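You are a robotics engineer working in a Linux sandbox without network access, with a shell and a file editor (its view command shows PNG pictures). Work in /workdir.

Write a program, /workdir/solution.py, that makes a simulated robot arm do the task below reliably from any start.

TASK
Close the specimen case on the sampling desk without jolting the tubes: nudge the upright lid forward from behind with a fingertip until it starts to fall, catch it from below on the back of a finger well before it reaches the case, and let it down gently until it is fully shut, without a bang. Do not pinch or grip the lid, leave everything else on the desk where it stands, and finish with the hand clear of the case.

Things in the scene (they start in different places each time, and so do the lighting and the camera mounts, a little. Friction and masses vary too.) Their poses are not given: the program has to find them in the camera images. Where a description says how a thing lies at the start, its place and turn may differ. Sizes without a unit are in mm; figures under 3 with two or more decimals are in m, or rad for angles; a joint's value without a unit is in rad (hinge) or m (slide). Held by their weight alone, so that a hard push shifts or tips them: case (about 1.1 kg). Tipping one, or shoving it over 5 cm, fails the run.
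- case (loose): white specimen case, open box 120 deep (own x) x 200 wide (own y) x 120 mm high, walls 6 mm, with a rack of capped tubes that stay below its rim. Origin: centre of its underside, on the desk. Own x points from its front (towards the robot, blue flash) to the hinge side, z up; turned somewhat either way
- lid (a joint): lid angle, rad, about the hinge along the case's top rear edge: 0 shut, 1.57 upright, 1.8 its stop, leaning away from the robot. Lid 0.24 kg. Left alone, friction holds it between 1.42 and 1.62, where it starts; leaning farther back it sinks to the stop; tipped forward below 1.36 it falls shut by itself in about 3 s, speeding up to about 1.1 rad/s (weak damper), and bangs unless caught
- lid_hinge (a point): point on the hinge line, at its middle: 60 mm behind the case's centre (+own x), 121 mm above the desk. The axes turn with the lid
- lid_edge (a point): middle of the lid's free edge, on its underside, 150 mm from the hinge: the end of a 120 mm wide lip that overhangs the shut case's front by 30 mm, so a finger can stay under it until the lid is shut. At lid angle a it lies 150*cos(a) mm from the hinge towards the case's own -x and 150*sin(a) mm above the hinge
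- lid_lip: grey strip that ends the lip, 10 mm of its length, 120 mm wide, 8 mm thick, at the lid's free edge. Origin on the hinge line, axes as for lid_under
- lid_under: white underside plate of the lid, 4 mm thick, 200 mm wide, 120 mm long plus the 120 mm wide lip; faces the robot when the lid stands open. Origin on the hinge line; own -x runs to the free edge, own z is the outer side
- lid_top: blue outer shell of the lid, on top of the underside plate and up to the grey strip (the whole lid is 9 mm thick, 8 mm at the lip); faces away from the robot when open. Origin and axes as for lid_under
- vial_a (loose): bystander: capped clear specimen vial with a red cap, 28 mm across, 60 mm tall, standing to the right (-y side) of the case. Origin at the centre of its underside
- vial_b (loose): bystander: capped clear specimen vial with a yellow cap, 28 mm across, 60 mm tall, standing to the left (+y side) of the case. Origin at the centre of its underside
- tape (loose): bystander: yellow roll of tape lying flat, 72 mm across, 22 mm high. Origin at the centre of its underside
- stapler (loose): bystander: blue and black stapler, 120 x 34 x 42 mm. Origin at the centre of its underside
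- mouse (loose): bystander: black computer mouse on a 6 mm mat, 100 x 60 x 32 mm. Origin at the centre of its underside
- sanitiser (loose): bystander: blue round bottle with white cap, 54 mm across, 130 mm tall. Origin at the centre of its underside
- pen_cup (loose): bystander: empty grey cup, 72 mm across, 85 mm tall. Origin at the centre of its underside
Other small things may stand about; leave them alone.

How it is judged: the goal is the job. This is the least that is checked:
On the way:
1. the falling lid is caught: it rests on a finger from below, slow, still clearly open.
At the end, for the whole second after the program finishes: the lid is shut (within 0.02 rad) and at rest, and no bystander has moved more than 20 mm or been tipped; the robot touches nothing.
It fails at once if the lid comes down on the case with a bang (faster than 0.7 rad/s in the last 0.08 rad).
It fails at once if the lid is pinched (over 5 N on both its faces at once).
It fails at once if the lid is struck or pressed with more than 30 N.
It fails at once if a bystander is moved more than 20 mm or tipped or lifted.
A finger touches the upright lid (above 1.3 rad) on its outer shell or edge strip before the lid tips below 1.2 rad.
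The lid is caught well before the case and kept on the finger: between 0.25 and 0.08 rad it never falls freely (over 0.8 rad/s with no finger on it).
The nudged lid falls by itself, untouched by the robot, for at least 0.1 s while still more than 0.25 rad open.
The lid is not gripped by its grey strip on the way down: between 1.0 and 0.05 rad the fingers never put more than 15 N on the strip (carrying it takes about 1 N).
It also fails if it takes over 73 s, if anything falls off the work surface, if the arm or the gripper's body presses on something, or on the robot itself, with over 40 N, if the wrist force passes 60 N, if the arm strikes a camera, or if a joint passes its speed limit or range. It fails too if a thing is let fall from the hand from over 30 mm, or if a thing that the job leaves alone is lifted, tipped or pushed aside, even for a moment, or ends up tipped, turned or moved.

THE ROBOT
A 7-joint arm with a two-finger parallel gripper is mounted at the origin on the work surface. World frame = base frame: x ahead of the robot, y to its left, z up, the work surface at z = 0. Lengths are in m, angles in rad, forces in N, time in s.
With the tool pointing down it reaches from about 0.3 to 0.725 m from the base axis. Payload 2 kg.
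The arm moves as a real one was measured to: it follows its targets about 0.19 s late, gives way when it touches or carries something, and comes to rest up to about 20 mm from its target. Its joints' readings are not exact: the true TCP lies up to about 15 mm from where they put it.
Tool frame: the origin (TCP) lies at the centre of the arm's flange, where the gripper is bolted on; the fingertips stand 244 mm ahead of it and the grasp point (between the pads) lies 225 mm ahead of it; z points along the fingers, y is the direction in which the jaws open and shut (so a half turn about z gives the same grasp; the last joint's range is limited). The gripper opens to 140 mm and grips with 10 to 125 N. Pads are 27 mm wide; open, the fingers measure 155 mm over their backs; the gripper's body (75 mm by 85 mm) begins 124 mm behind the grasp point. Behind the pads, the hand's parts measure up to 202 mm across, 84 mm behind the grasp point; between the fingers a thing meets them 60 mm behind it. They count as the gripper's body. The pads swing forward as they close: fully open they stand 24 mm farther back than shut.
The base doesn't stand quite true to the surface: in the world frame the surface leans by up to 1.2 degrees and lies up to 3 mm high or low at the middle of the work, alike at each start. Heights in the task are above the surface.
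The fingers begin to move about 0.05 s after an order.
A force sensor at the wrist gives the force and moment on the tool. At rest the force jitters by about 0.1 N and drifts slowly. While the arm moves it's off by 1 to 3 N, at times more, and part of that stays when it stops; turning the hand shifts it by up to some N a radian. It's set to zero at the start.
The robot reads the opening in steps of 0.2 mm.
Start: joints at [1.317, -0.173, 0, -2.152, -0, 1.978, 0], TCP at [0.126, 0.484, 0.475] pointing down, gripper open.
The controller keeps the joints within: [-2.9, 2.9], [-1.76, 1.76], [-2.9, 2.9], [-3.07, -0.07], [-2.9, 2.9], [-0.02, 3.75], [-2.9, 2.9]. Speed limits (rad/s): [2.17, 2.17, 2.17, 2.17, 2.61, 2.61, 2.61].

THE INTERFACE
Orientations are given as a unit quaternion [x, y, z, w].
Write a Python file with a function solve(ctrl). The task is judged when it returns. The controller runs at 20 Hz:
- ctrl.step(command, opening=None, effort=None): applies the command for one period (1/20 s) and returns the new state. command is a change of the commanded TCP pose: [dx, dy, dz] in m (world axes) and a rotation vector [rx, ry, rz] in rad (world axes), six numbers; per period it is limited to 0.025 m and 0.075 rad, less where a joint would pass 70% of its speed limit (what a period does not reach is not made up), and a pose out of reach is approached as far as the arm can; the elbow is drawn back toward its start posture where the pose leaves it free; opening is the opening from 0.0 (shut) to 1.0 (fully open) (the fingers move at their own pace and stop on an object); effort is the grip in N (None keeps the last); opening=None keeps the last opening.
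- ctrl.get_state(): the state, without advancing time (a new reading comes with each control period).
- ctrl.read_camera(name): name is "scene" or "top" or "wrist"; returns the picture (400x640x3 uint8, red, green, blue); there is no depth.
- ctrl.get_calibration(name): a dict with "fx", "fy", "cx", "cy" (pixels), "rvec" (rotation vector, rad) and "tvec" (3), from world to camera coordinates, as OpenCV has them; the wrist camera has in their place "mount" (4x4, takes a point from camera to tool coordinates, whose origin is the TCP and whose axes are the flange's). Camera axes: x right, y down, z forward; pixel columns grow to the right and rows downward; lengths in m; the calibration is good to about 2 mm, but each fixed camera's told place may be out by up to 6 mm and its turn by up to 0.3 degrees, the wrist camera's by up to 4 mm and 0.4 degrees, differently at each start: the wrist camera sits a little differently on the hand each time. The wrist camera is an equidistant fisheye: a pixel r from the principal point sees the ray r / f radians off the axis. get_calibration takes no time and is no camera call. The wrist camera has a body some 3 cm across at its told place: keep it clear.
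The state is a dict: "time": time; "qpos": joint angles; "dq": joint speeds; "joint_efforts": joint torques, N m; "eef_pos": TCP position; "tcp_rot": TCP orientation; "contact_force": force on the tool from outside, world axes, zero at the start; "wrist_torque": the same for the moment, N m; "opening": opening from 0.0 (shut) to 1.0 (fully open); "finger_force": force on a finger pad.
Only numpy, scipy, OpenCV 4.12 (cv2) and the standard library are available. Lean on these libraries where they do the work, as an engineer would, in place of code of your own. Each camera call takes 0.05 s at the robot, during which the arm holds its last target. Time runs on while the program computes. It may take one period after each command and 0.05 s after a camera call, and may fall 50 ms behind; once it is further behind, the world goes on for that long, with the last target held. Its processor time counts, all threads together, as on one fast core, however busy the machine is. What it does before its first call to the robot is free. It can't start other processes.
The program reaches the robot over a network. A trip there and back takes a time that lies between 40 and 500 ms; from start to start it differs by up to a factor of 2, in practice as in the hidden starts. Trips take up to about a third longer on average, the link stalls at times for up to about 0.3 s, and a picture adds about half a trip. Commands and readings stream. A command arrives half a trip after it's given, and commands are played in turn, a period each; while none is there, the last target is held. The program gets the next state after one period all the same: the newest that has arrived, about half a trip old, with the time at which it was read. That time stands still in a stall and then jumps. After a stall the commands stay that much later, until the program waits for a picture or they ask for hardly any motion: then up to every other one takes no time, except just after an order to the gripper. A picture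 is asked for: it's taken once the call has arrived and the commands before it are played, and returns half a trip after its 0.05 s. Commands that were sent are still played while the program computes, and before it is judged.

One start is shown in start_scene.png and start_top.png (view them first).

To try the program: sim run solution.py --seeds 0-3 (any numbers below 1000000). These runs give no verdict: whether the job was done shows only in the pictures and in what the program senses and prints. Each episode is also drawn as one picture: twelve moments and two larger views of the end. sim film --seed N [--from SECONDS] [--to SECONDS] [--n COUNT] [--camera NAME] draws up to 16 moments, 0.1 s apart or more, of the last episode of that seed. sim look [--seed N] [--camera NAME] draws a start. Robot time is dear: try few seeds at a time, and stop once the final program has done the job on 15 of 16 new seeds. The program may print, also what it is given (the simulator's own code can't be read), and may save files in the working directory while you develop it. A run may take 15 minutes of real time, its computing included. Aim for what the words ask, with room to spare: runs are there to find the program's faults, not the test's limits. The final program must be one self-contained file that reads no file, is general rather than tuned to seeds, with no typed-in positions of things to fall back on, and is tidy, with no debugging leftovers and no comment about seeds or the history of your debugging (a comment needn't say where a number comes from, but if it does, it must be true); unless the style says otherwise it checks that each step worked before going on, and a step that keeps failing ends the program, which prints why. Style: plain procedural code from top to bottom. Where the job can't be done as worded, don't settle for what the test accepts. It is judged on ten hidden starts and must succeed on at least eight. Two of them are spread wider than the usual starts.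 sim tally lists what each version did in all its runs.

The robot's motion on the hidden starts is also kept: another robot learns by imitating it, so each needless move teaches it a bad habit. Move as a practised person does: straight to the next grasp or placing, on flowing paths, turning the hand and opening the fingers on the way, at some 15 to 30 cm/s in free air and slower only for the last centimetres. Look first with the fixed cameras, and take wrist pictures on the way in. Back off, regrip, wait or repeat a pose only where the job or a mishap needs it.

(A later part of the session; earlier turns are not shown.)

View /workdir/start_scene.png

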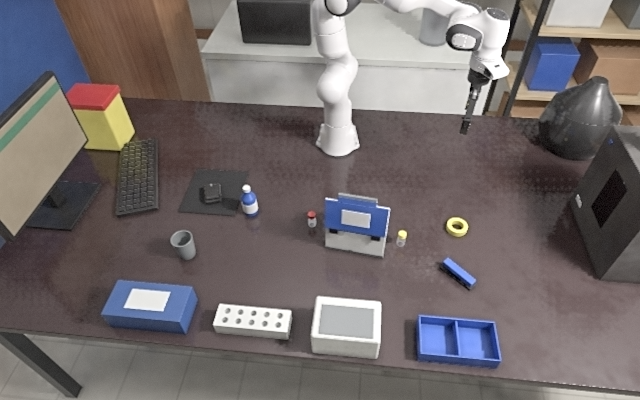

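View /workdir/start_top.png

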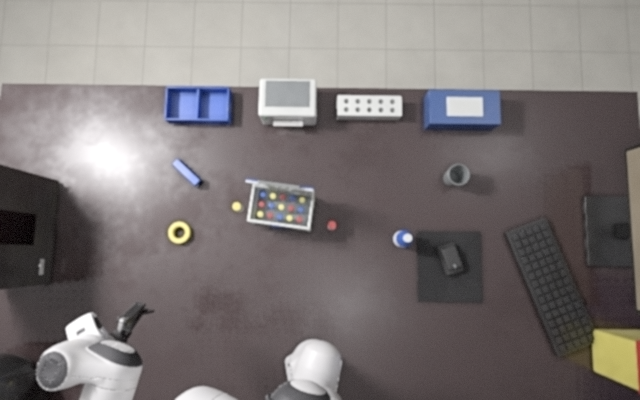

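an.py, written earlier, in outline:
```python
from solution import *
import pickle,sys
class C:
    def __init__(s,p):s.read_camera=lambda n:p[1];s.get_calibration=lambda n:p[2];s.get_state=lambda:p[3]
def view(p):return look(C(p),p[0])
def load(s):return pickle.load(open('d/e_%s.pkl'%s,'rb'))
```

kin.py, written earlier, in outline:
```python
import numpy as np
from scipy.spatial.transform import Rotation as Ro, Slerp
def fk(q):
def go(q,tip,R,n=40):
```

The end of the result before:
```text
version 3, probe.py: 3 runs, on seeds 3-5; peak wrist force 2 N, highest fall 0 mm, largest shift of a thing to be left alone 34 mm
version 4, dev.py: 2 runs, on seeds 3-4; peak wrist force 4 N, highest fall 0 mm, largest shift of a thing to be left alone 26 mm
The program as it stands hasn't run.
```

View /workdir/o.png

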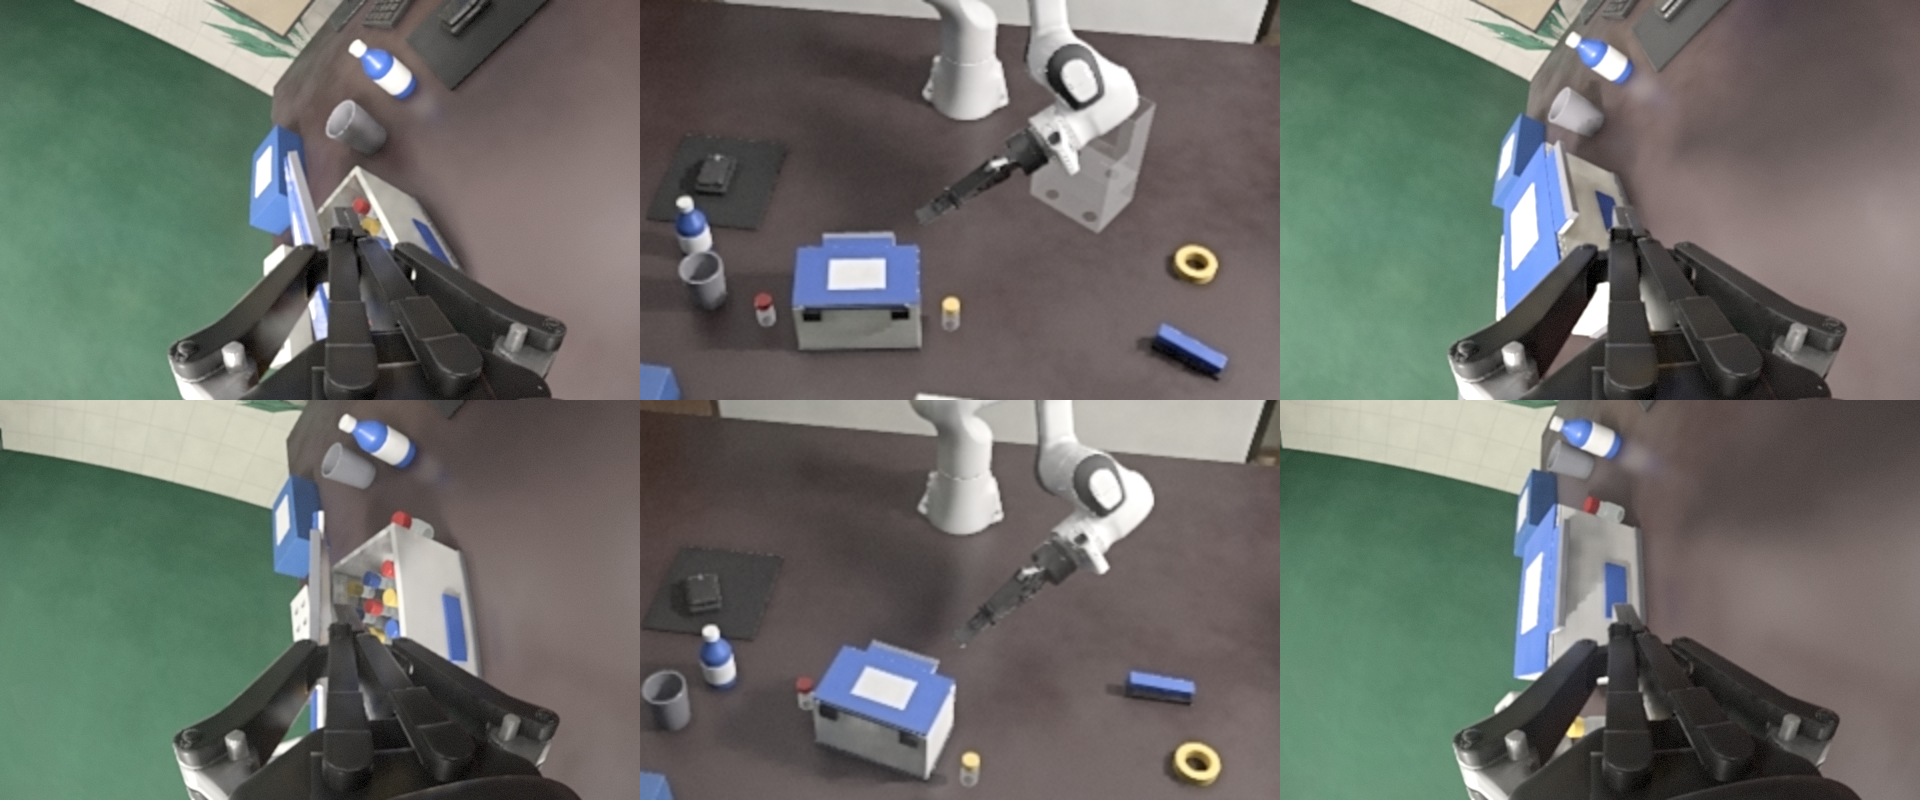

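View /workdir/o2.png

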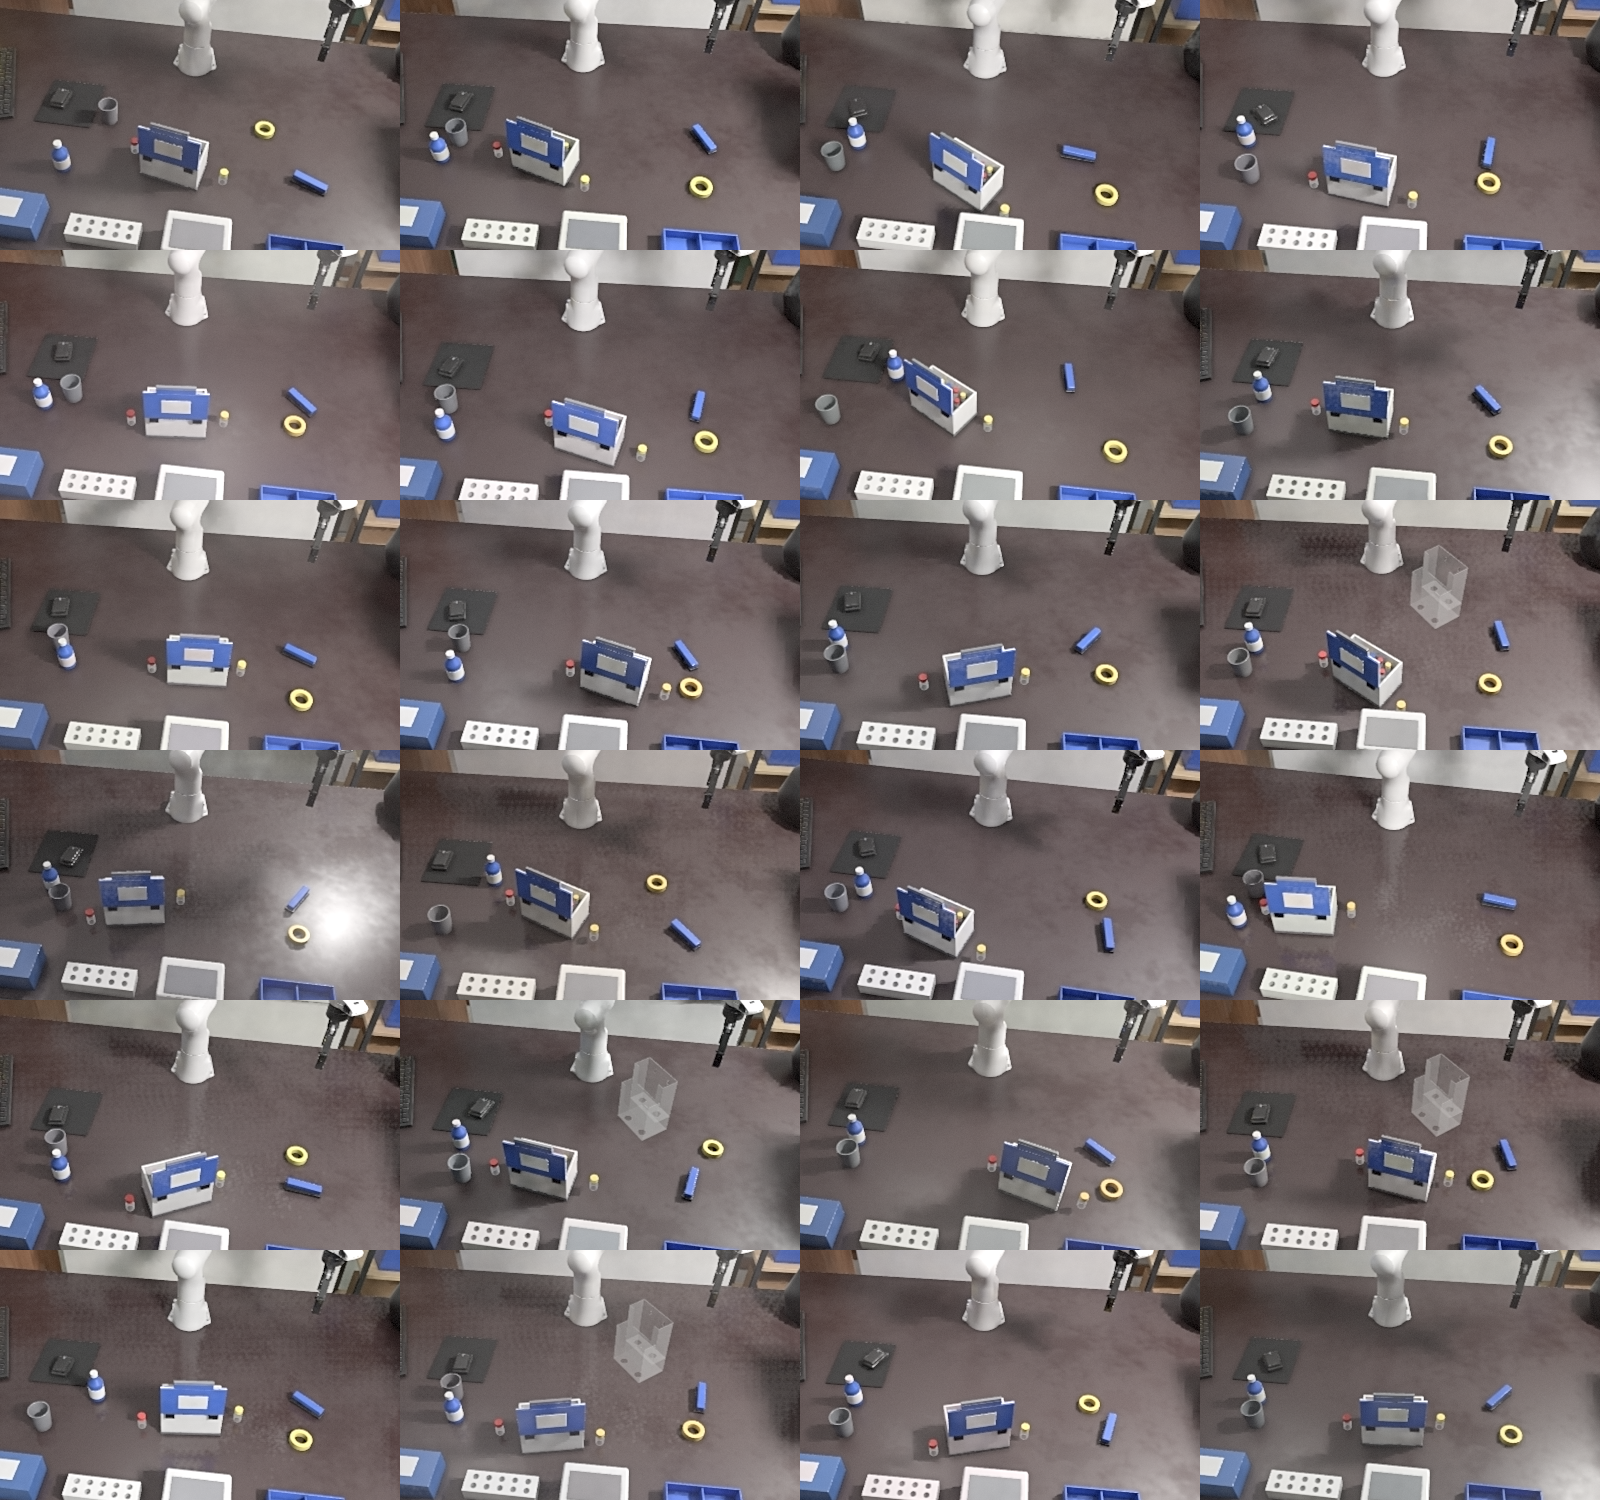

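```bash
cd /workdir; sim tally; sim film --seed 3 --from 1.0 --to 2.5 --n 16 --camera scene; python3 - <<'E'
from an import *
D=load(3);P=D['P']
top=P[0];import subprocess
f=subprocess.check_output('sim look --seed 3',shell=True).split()[1].decode();sc=cv2.imread(f)[...,::-1]
def crop(im,x,y):return cv2.resize(im[y:y+120,x:x+120],None,fx=5,fy=5,interpolation=cv2.INTER_CUBIC)
cv2.imwrite('o.png',np.hstack([crop(top[1],180,210),crop(sc,350,145),crop(P[5][1],350,145)])[...,::-1])
for c,s in D['L'][:50:3]:print(round(s['time'],2),apply(flange_frame(s),TIP),s['opening'],s['contact_force'])
E
```

View /workdir/o.png

View /workdir/pics/part_2_3.png

```text
version 1, probe.py: 2 runs, on seeds 0-1; peak wrist force 0 N, highest fall 0 mm, largest shift of a thing to be left alone 0 mm
version 2, probe.py: 2 runs, on seeds 0-1; peak wrist force 4 N, highest fall 0 mm, largest shift of a thing to be left alone 0 mm
version 3, probe.py: 3 runs, on seeds 3-5; peak wrist force 2 N, highest fall 0 mm, largest shift of a thing to be left alone 34 mm
version 4, dev.py: 2 runs, on seeds 3-4; peak wrist force 4 N, highest fall 0 mm, largest shift of a thing to be left alone 26 mm
The program as it stands hasn't run.
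picture: /workdir/pics/part_2_3.png
0.3 [0.129 0.496 0.229] 0.9999428571428571 [-0.052  0.064 -0.083]
0.45 [0.129 0.496 0.229] 0.9836571428571428 [-0.102  0.205 -0.193]
0.6 [0.129 0.496 0.229] 0.7214571428571429 [-0.221  0.135 -0.221]
0.75 [0.132 0.495 0.229] 0.45437142857142854 [-0.552  0.413 -0.303]
0.9 [0.144 0.485 0.227] 0.18565714285714285 [-0.604  0.939 -0.925]
1.05 [0.166 0.466 0.226] 0.0 [-0.691  0.592 -1.624]
1.2 [0.196 0.443 0.23 ] 0.0 [-0.754 -0.062 -0.883]
1.35 [0.23  0.415 0.235] 0.0 [-0.662 -0.292  0.539]
1.5 [0.267 0.383 0.242] 0.0 [-1.057  0.108 -1.092]
1.65 [0.307 0.348 0.25 ] 0.0 [-1.149  0.152  0.014]
1.8 [0.349 0.312 0.258] 0.0 [-0.266 -0.484 -0.173]
1.95 [0.393 0.274 0.265] 0.0 [ 0.234 -1.593 -0.138]
2.1 [0.436 0.236 0.271] 0.0 [-1.242 -0.234 -0.247]
2.25 [0.477 0.196 0.278] 0.0 [ 0.395 -0.004 -0.198]
2.4 [0.516 0.159 0.286] 0.0 [-0.203 -0.643  0.86 ]
2.55 [0.554 0.127 0.291] 0.0 [-0.731 -0.465 -0.096]
2.7 [0.589 0.097 0.296] 0.0 [ 0.43  -0.019 -1.634]
```

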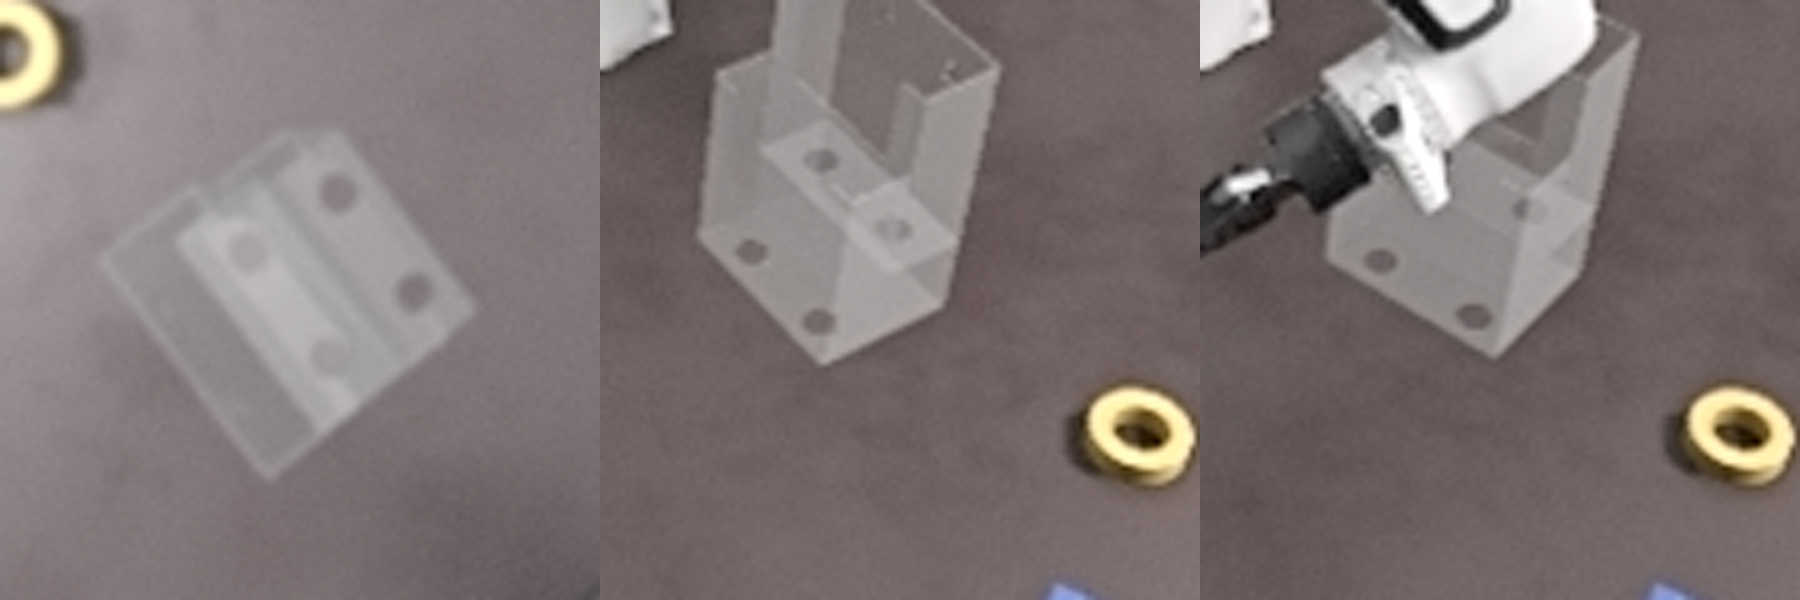

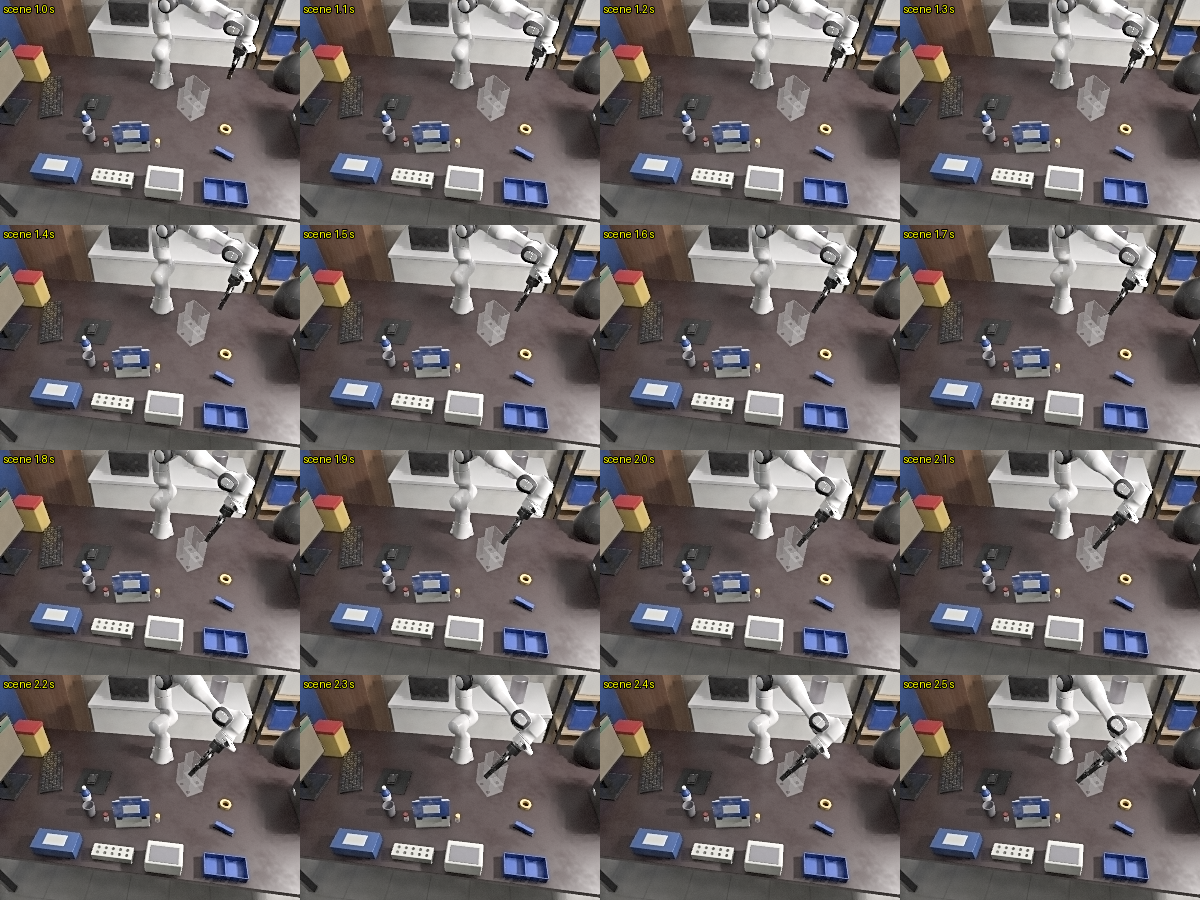

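```bash
cd /workdir; python3 - <<'E'
from an import *
import kin
D=load(3);P=D['P'];T=view(P[0]);S=view(P[5])
for a,b in [((100,260),(1000,65)),((192,187),(925,98)),((283,130),(852,205)),((338,130),(825,365)),((478,308),(700,238))]:
    a=np.array(a)/5+[180,210];b=(np.array(b)-[600,0])/5+[350,145]
    r=least_squares(lambda x:np.r_[project(T,x)-a,project(S,x)-b],[.3,.2,.1]);print(r.x,r.fun)
for a,z in (((268,482),.21),((360,400),.21)):
  a=np.array(a)/5+[180,210];print(least_squares(lambda x:project(T,[*x,z])-a,[.3,.2]).x)
for c,s in D['L'][100::15]:print(round(s['time'],1),[t[:3,3] for t in kin.fk(s['qpos'])[2][3:]],s['qpos'],s['joint_efforts'].round(1))
E
for s in $(seq 34 81); do sim look --seed $s --camera top; done | awk '{print $2}' > l.txt; python3 - <<'E'
import cv2,numpy as np
ims=[cv2.putText(cv2.imread(f.strip())[110:350,160:480].copy(),str(34+i),(0,20),0,.7,(0,255,0),2) for i,f in enumerate(open('l.txt'))]
cv2.imwrite('o2.png',np.vstack([np.hstack(ims[i:i+6]) for i in range(0,48,6)]))
E
```

View /workdir/o2.png

```text
[0.297 0.323 0.243] [-0.552  0.015 -0.654  0.093]
[0.341 0.27  0.244] [-0.656  0.026 -0.765  0.092]
[0.373 0.233 0.168] [-0.379  0.02  -0.427  0.041]
[ 0.371  0.232 -0.005] [-1.209  0.073 -1.31   0.111]
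[ 0.249  0.131 -0.005] [-0.984  0.077 -1.134  0.062]
[0.166 0.226]
[0.215 0.173]
5.6 [array([0.109, 0.043, 0.638]), array([0.448, 0.138, 0.462]), array([0.448, 0.138, 0.462]), array([0.551, 0.106, 0.375])] [ 0.584  0.116 -0.296 -2.135 -1.338  2.02  -0.245] [ -1.6 -34.5  -0.5  21.7  -1.7  -0.8   0.6]
6.3 [array([0.048, 0.009, 0.656]), array([0.38 , 0.126, 0.483]), array([0.38 , 0.126, 0.483]), array([0.479, 0.093, 0.391])] [ 0.533 -0.109 -0.206 -2.346 -1.287  1.94  -0.078] [ -1.6 -25.    1.3  21.7  -1.   -0.3   0.6]
7.1 [array([0.079, 0.026, 0.649]), array([0.37 , 0.124, 0.404]), array([0.37 , 0.124, 0.404]), array([0.456, 0.09 , 0.301])] [ 0.474  0.002 -0.151 -2.455 -1.404  2.004  0.329] [ -1.5 -27.7   0.8  20.4  -1.6  -0.3   0.6]
8.3 [array([0.079, 0.026, 0.649]), array([0.37 , 0.124, 0.404]), array([0.37 , 0.124, 0.404]), array([0.457, 0.09 , 0.301])] [ 0.441  0.002 -0.119 -2.454 -1.404  2.005  0.329] [ -1.5 -27.8   0.8  20.4  -1.6  -0.2   0.5]
9.1 [array([0.079, 0.027, 0.649]), array([0.362, 0.122, 0.393]), array([0.362, 0.122, 0.393]), array([0.445, 0.088, 0.288])] [ 0.419  0.004 -0.095 -2.488 -1.42   2.011  0.374] [ -1.5 -26.4   0.7  18.5  -1.7  -0.4   0.6]
9.8 [array([0.091, 0.032, 0.645]), array([0.355, 0.121, 0.368]), array([0.355, 0.121, 0.368]), array([0.433, 0.086, 0.259])] [ 0.407  0.046 -0.079 -2.52  -1.451  2.021  0.456] [ -1.7 -26.6   0.4  17.5  -1.8  -0.5   0.6]
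10.6 [array([0.11 , 0.04 , 0.638]), array([0.356, 0.121, 0.342]), array([0.356, 0.121, 0.342]), array([0.429, 0.085, 0.23 ])] [ 0.405  0.112 -0.077 -2.521 -1.478  2.031  0.526] [ -1.5 -27.8   0.2  18.   -1.9  -0.6   0.6]
11.3 [array([0.127, 0.048, 0.63 ]), array([0.362, 0.123, 0.324]), array([0.362, 0.123, 0.324]), array([0.431, 0.087, 0.21 ])] [ 0.405  0.175 -0.077 -2.499 -1.495  2.039  0.569] [ -1.3 -29.3  -0.8  17.6  -1.9  -0.7   0.6]
12.1 [array([0.128, 0.053, 0.629]), array([0.359, 0.138, 0.322]), array([0.359, 0.138, 0.322]), array([0.427, 0.103, 0.207])] [ 0.427  0.184 -0.061 -2.495 -1.473  2.035  0.578] [  1.8 -32.    1.7  14.2   0.3  -2.    0.5]
```

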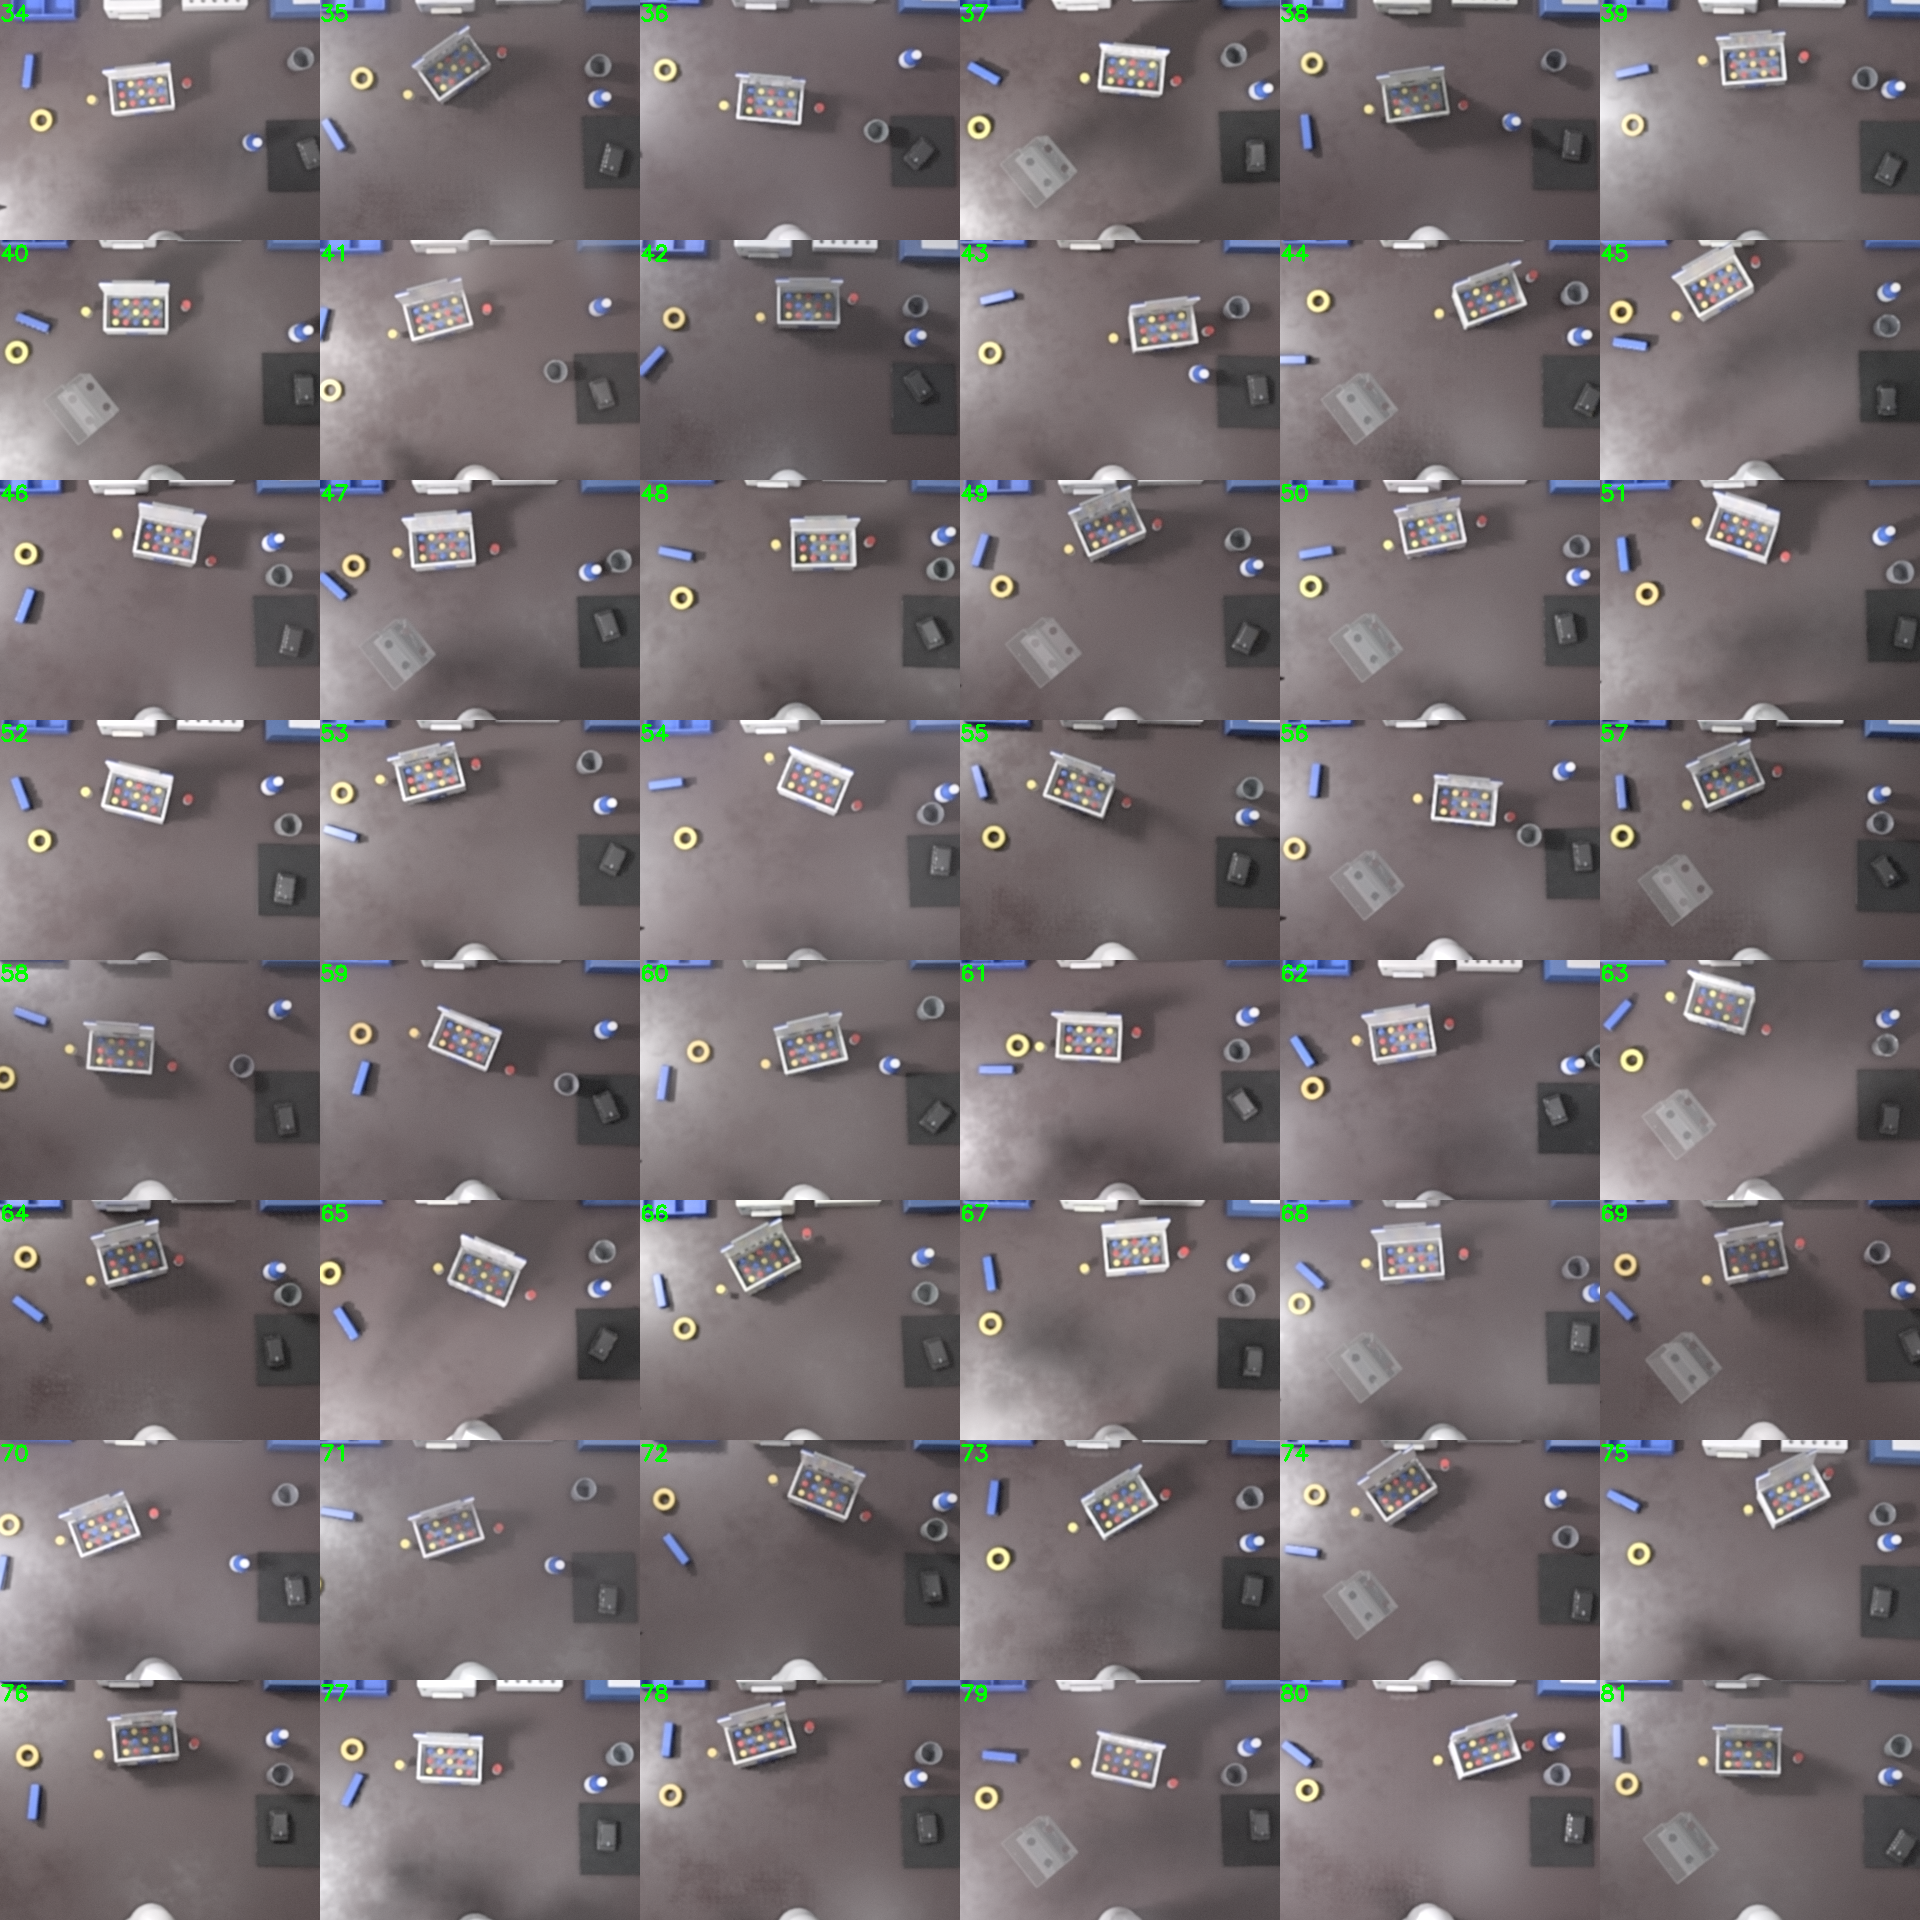

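```bash
cd /workdir; cat > k3.py <<'E'
from kin import *
import sys
from multiprocessing import Pool
np.set_printoptions(precision=3,suppress=True,linewidth=200)
c0=np.array([.272,.228]);u=np.array([.123,.101]);u/=np.linalg.norm(u);v=np.array([-u[1],u[0]])
def clear(q):
    Ts=fk(q)[2];F=Ts[6];S=[]
    for z in np.linspace(-.08,.01,4):S.append((Ts[5]@[0,0,z,1],.055))
    for z in np.linspace(-.15,.08,12):S.append((F@[0,0,z,1],.046))
    for y in(-.05,.05):S.append((F@[0,y,.11,1],.02))
    S+=[(F@[-.07,.019,.02,1],.025),(F@[0,0,.17,1],.03),(F@[.042,.042,-.025,1],.03)]
    return min(np.linalg.norm(np.maximum([abs((p[:2]-c0)@u)-.082,abs((p[:2]-c0)@v)-.061,p[2]-.248],0))-r for p,r in S)
def hand(phi,p,s=.5):
    d=np.array([np.cos(p)*np.cos(phi),-np.cos(p)*np.sin(phi),-np.sin(p)]);x=np.cross([np.sin(s),0,np.cos(s)],d);x/=np.linalg.norm(x)
    return np.c_[x,np.cross(d,x),d]
def one(a):
    x,y,yaw,pe,phi=a;phi=np.radians(phi)
    C=Ro.from_rotvec([0,0,yaw]).as_matrix();o=np.array([x,y,0]);H=hand(phi,np.radians(30));E=hand(phi,np.radians(pe))
    n=np.array([.783,0,.622]);x2=np.cross(n,H[:,2]);x2/=np.linalg.norm(x2);N=np.c_[x2,n,np.cross(x2,n)]
    q,e=go(q0,o+C@[.115,.13,.32],C@N);q1,_=go(q,o+C@([-.052,.04,.175]-.0135*H[:,0]),C@H,15)
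    q2,e2=go(q1,o+C@([-.076,.042,.078]-.0135*E[:,0]),C@E,15)
    q3,e3=go(q2,o+C@([-.12,.05,.09]-.0135*E[:,0]),C@E,8)
    return '%3d,%3d,%3d q4 %.1f %.1f%s'%(clear(q1)*1e3,clear(q2)*1e3,clear(q3)*1e3,q[3],q3[3],'!' if e+e2+e3>.002 else ' ')
cases=[(.616,-.122,.2),(.6,.13,0),(.6,.13,.4),(.63,.1,.6),(.62,.03,.4),(.66,.15,-.3),(.54,-.08,-.1),(.56,0,.4),(.57,0,-.2),(.5,-.15,.4),(.68,-.15,-.65),(.68,.1,-.6)]
with Pool(4) as P:
  for pe in(42,48):
    print(pe)
    for c in cases:print('%-20s'%str(c),' | '.join(P.map(one,[(*c,pe,phi) for phi in(20,36,50,65,80)])))
E
OMP_NUM_THREADS=1 python3 k3.py
```

```text
42
(0.616, -0.122, 0.2) 170,166,156 q4 -2.2 -2.9  | 108,104,106 q4 -2.1 -2.9  |  84, 76, 68 q4 -2.0 -2.8  |  73, 71, 62 q4 -1.9 -2.7  |  64, 49, 46 q4 -1.8 -2.6 
(0.6, 0.13, 0)       -11,-46,-46 q4 -1.7 -2.7  |   2,-26,-46 q4 -1.4 -2.6  |  37, -3,-11 q4 -1.1 -2.4  |  67, 19, 13 q4 -0.5 -2.2! | 285,232,139 q4 -0.1 -2.2!
(0.6, 0.13, 0.4)      29,  5, -4 q4 -2.1 -2.9  |   3,-28,-34 q4 -1.9 -2.9  |  -9,-45,-46 q4 -1.8 -2.8  |   0,-35,-46 q4 -1.7 -2.6  |  35,  9,-32 q4 -1.5 -2.4 
(0.63, 0.1, 0.6)     101, 86, 80 q4 -2.2 -2.8  |  54, 40, 38 q4 -2.1 -2.8  |  30, 10,  9 q4 -2.1 -2.8  |  15, -9, -9 q4 -2.0 -2.7  |  20,-14,-16 q4 -1.9 -2.6 
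(0.62, 0.03, 0.4)     98, 88, 79 q4 -2.2 -2.9  |  56, 39, 35 q4 -2.1 -2.9  |  38, 17, 11 q4 -2.0 -2.9  |  28,  5,  1 q4 -1.9 -2.7  |  36,  5,  0 q4 -1.8 -2.6 
(0.66, 0.15, -0.3)    43,  3, 12 q4 -0.7 -2.3  |  54, 16, 27 q4 -1.9 -2.0! | 611,152,194 q4 -2.1 -0.8! | 395,392,391 q4 -0.1 -0.1! | 171,190,158 q4 -2.1 -1.1!
(0.54, -0.08, -0.1)   54, 36, 40 q4 -2.1 -3.1! |  38, 11, -3 q4 -2.0 -3.0  |  37,  9, -6 q4 -1.8 -2.8  |  43, 17,  1 q4 -1.7 -2.6  |  63, 27, 17 q4 -1.5 -2.5 
(0.56, 0, 0.4)       102, 82, 84 q4 -2.4 -3.0  |  53, 43, 56 q4 -2.3 -3.1! |  30,  7, 11 q4 -2.2 -3.1  |  21, -4, -9 q4 -2.1 -2.9  |  20, -6,-11 q4 -2.0 -2.8 
(0.57, 0, -0.2)       21,-12,-31 q4 -1.8 -2.9  |  14,-19,-35 q4 -1.6 -2.7  |  22,-15,-34 q4 -1.4 -2.5  |  58, 22, -7 q4 -1.1 -2.3  |  93, 39, 35 q4 -0.5 -2.1 
(0.5, -0.15, 0.4)    227,216,233 q4 -2.6 -2.9  | 166,163,179 q4 -2.6 -3.0  | 173,123,182 q4 -2.6 -3.1! |  99, 85,165 q4 -2.5 -3.1! |  59, 48, 72 q4 -2.5 -3.1!
(0.68, -0.15, -0.65)  91, 80, 52 q4 -0.8 -2.3  |  81, 59, 50 q4 -0.1 -2.3! | 113, 88, 63 q4 -3.1 -1.9! | 190,154,130 q4 -0.1 -1.6! | 248,192,182 q4 -2.6 -1.2!
(0.68, 0.1, -0.6)     54, 22, 28 q4 -0.7 -2.0! |  99,509,110 q4 -2.9 -2.1! | 199,431,175 q4 -3.1 -0.1! | 374,211,200 q4 -3.1 -0.6! | 811,441,418 q4 -0.1 -0.1!
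48
(0.616, -0.122, 0.2) 170,183,174 q4 -2.2 -2.8  | 108,136,130 q4 -2.1 -2.8  |  84,115,103 q4 -2.0 -2.8  |  73, 89, 91 q4 -1.9 -2.7  |  64, 70, 67 q4 -1.8 -2.6 
(0.6, 0.13, 0)       -11,-28,-46 q4 -1.7 -2.7  |   2,-18,-44 q4 -1.4 -2.6  |  37, 17,-11 q4 -1.1 -2.4  |  67, 35, 17 q4 -0.5 -2.2! | 285,309,153 q4 -0.1 -2.3!
(0.6, 0.13, 0.4)      29, 26, 14 q4 -2.1 -2.9  |   3, -2,-12 q4 -1.9 -2.8  |  -9,-20,-28 q4 -1.8 -2.8  |   0,-22,-34 q4 -1.7 -2.6  |  35, 10,-30 q4 -1.5 -2.5 
(0.63, 0.1, 0.6)     101,101, 96 q4 -2.2 -2.8  |  54, 65, 61 q4 -2.1 -2.8  |  30, 38, 35 q4 -2.1 -2.8  |  15, 19, 18 q4 -2.0 -2.7  |  20, 12, 10 q4 -1.9 -2.6 
(0.62, 0.03, 0.4)     98,106, 98 q4 -2.2 -2.8  |  56, 69, 60 q4 -2.1 -2.8  |  38, 48, 40 q4 -2.0 -2.8  |  28, 36, 29 q4 -1.9 -2.7  |  36, 35, 27 q4 -1.8 -2.6 
(0.66, 0.15, -0.3)    43, 18, 26 q4 -0.7 -2.3  |  54, 32, 41 q4 -1.9 -2.1! | 611,121,156 q4 -2.1 -1.2! | 395,390,390 q4 -0.1 -0.1! | 171,181,156 q4 -2.1 -1.2!
(0.54, -0.08, -0.1)   54, 61, 47 q4 -2.1 -3.1  |  38, 43, 24 q4 -2.0 -3.0  |  37, 41, 22 q4 -1.8 -2.8  |  43, 43, 28 q4 -1.7 -2.7  |  63, 47, 45 q4 -1.5 -2.5 
(0.56, 0, 0.4)       102, 98, 94 q4 -2.4 -3.0  |  53, 61, 62 q4 -2.3 -3.1  |  30, 37, 32 q4 -2.2 -3.0  |  21, 25, 18 q4 -2.1 -2.9  |  20, 23, 16 q4 -2.0 -2.8 
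(0.57, 0, -0.2)       21, 16, -5 q4 -1.8 -2.8  |  14,  7,-12 q4 -1.6 -2.7  |  22, 10,-10 q4 -1.4 -2.5  |  58, 39,  3 q4 -1.1 -2.4  |  93, 51, 37 q4 -0.5 -2.2 
(0.5, -0.15, 0.4)    227,218,232 q4 -2.6 -2.9  | 166,173,185 q4 -2.6 -3.0  | 173,140,179 q4 -2.6 -3.1! |  99,109,166 q4 -2.5 -3.1! |  59, 85, 95 q4 -2.5 -3.1!
(0.68, -0.15, -0.65)  91, 94, 70 q4 -0.8 -2.3  |  81, 83, 81 q4 -0.1 -2.3! | 113,105, 82 q4 -3.1 -1.9! | 190,161,136 q4 -0.1 -1.6! | 248,177,171 q4 -2.6 -1.4!
(0.68, 0.1, -0.6)     54, 37, 45 q4 -0.7 -2.0! |  99,322, 90 q4 -2.9 -1.5! | 199,207,222 q4 -3.1 -2.6! | 374,208,191 q4 -3.1 -0.9! | 811,445,423 q4 -0.1 -0.1!
```

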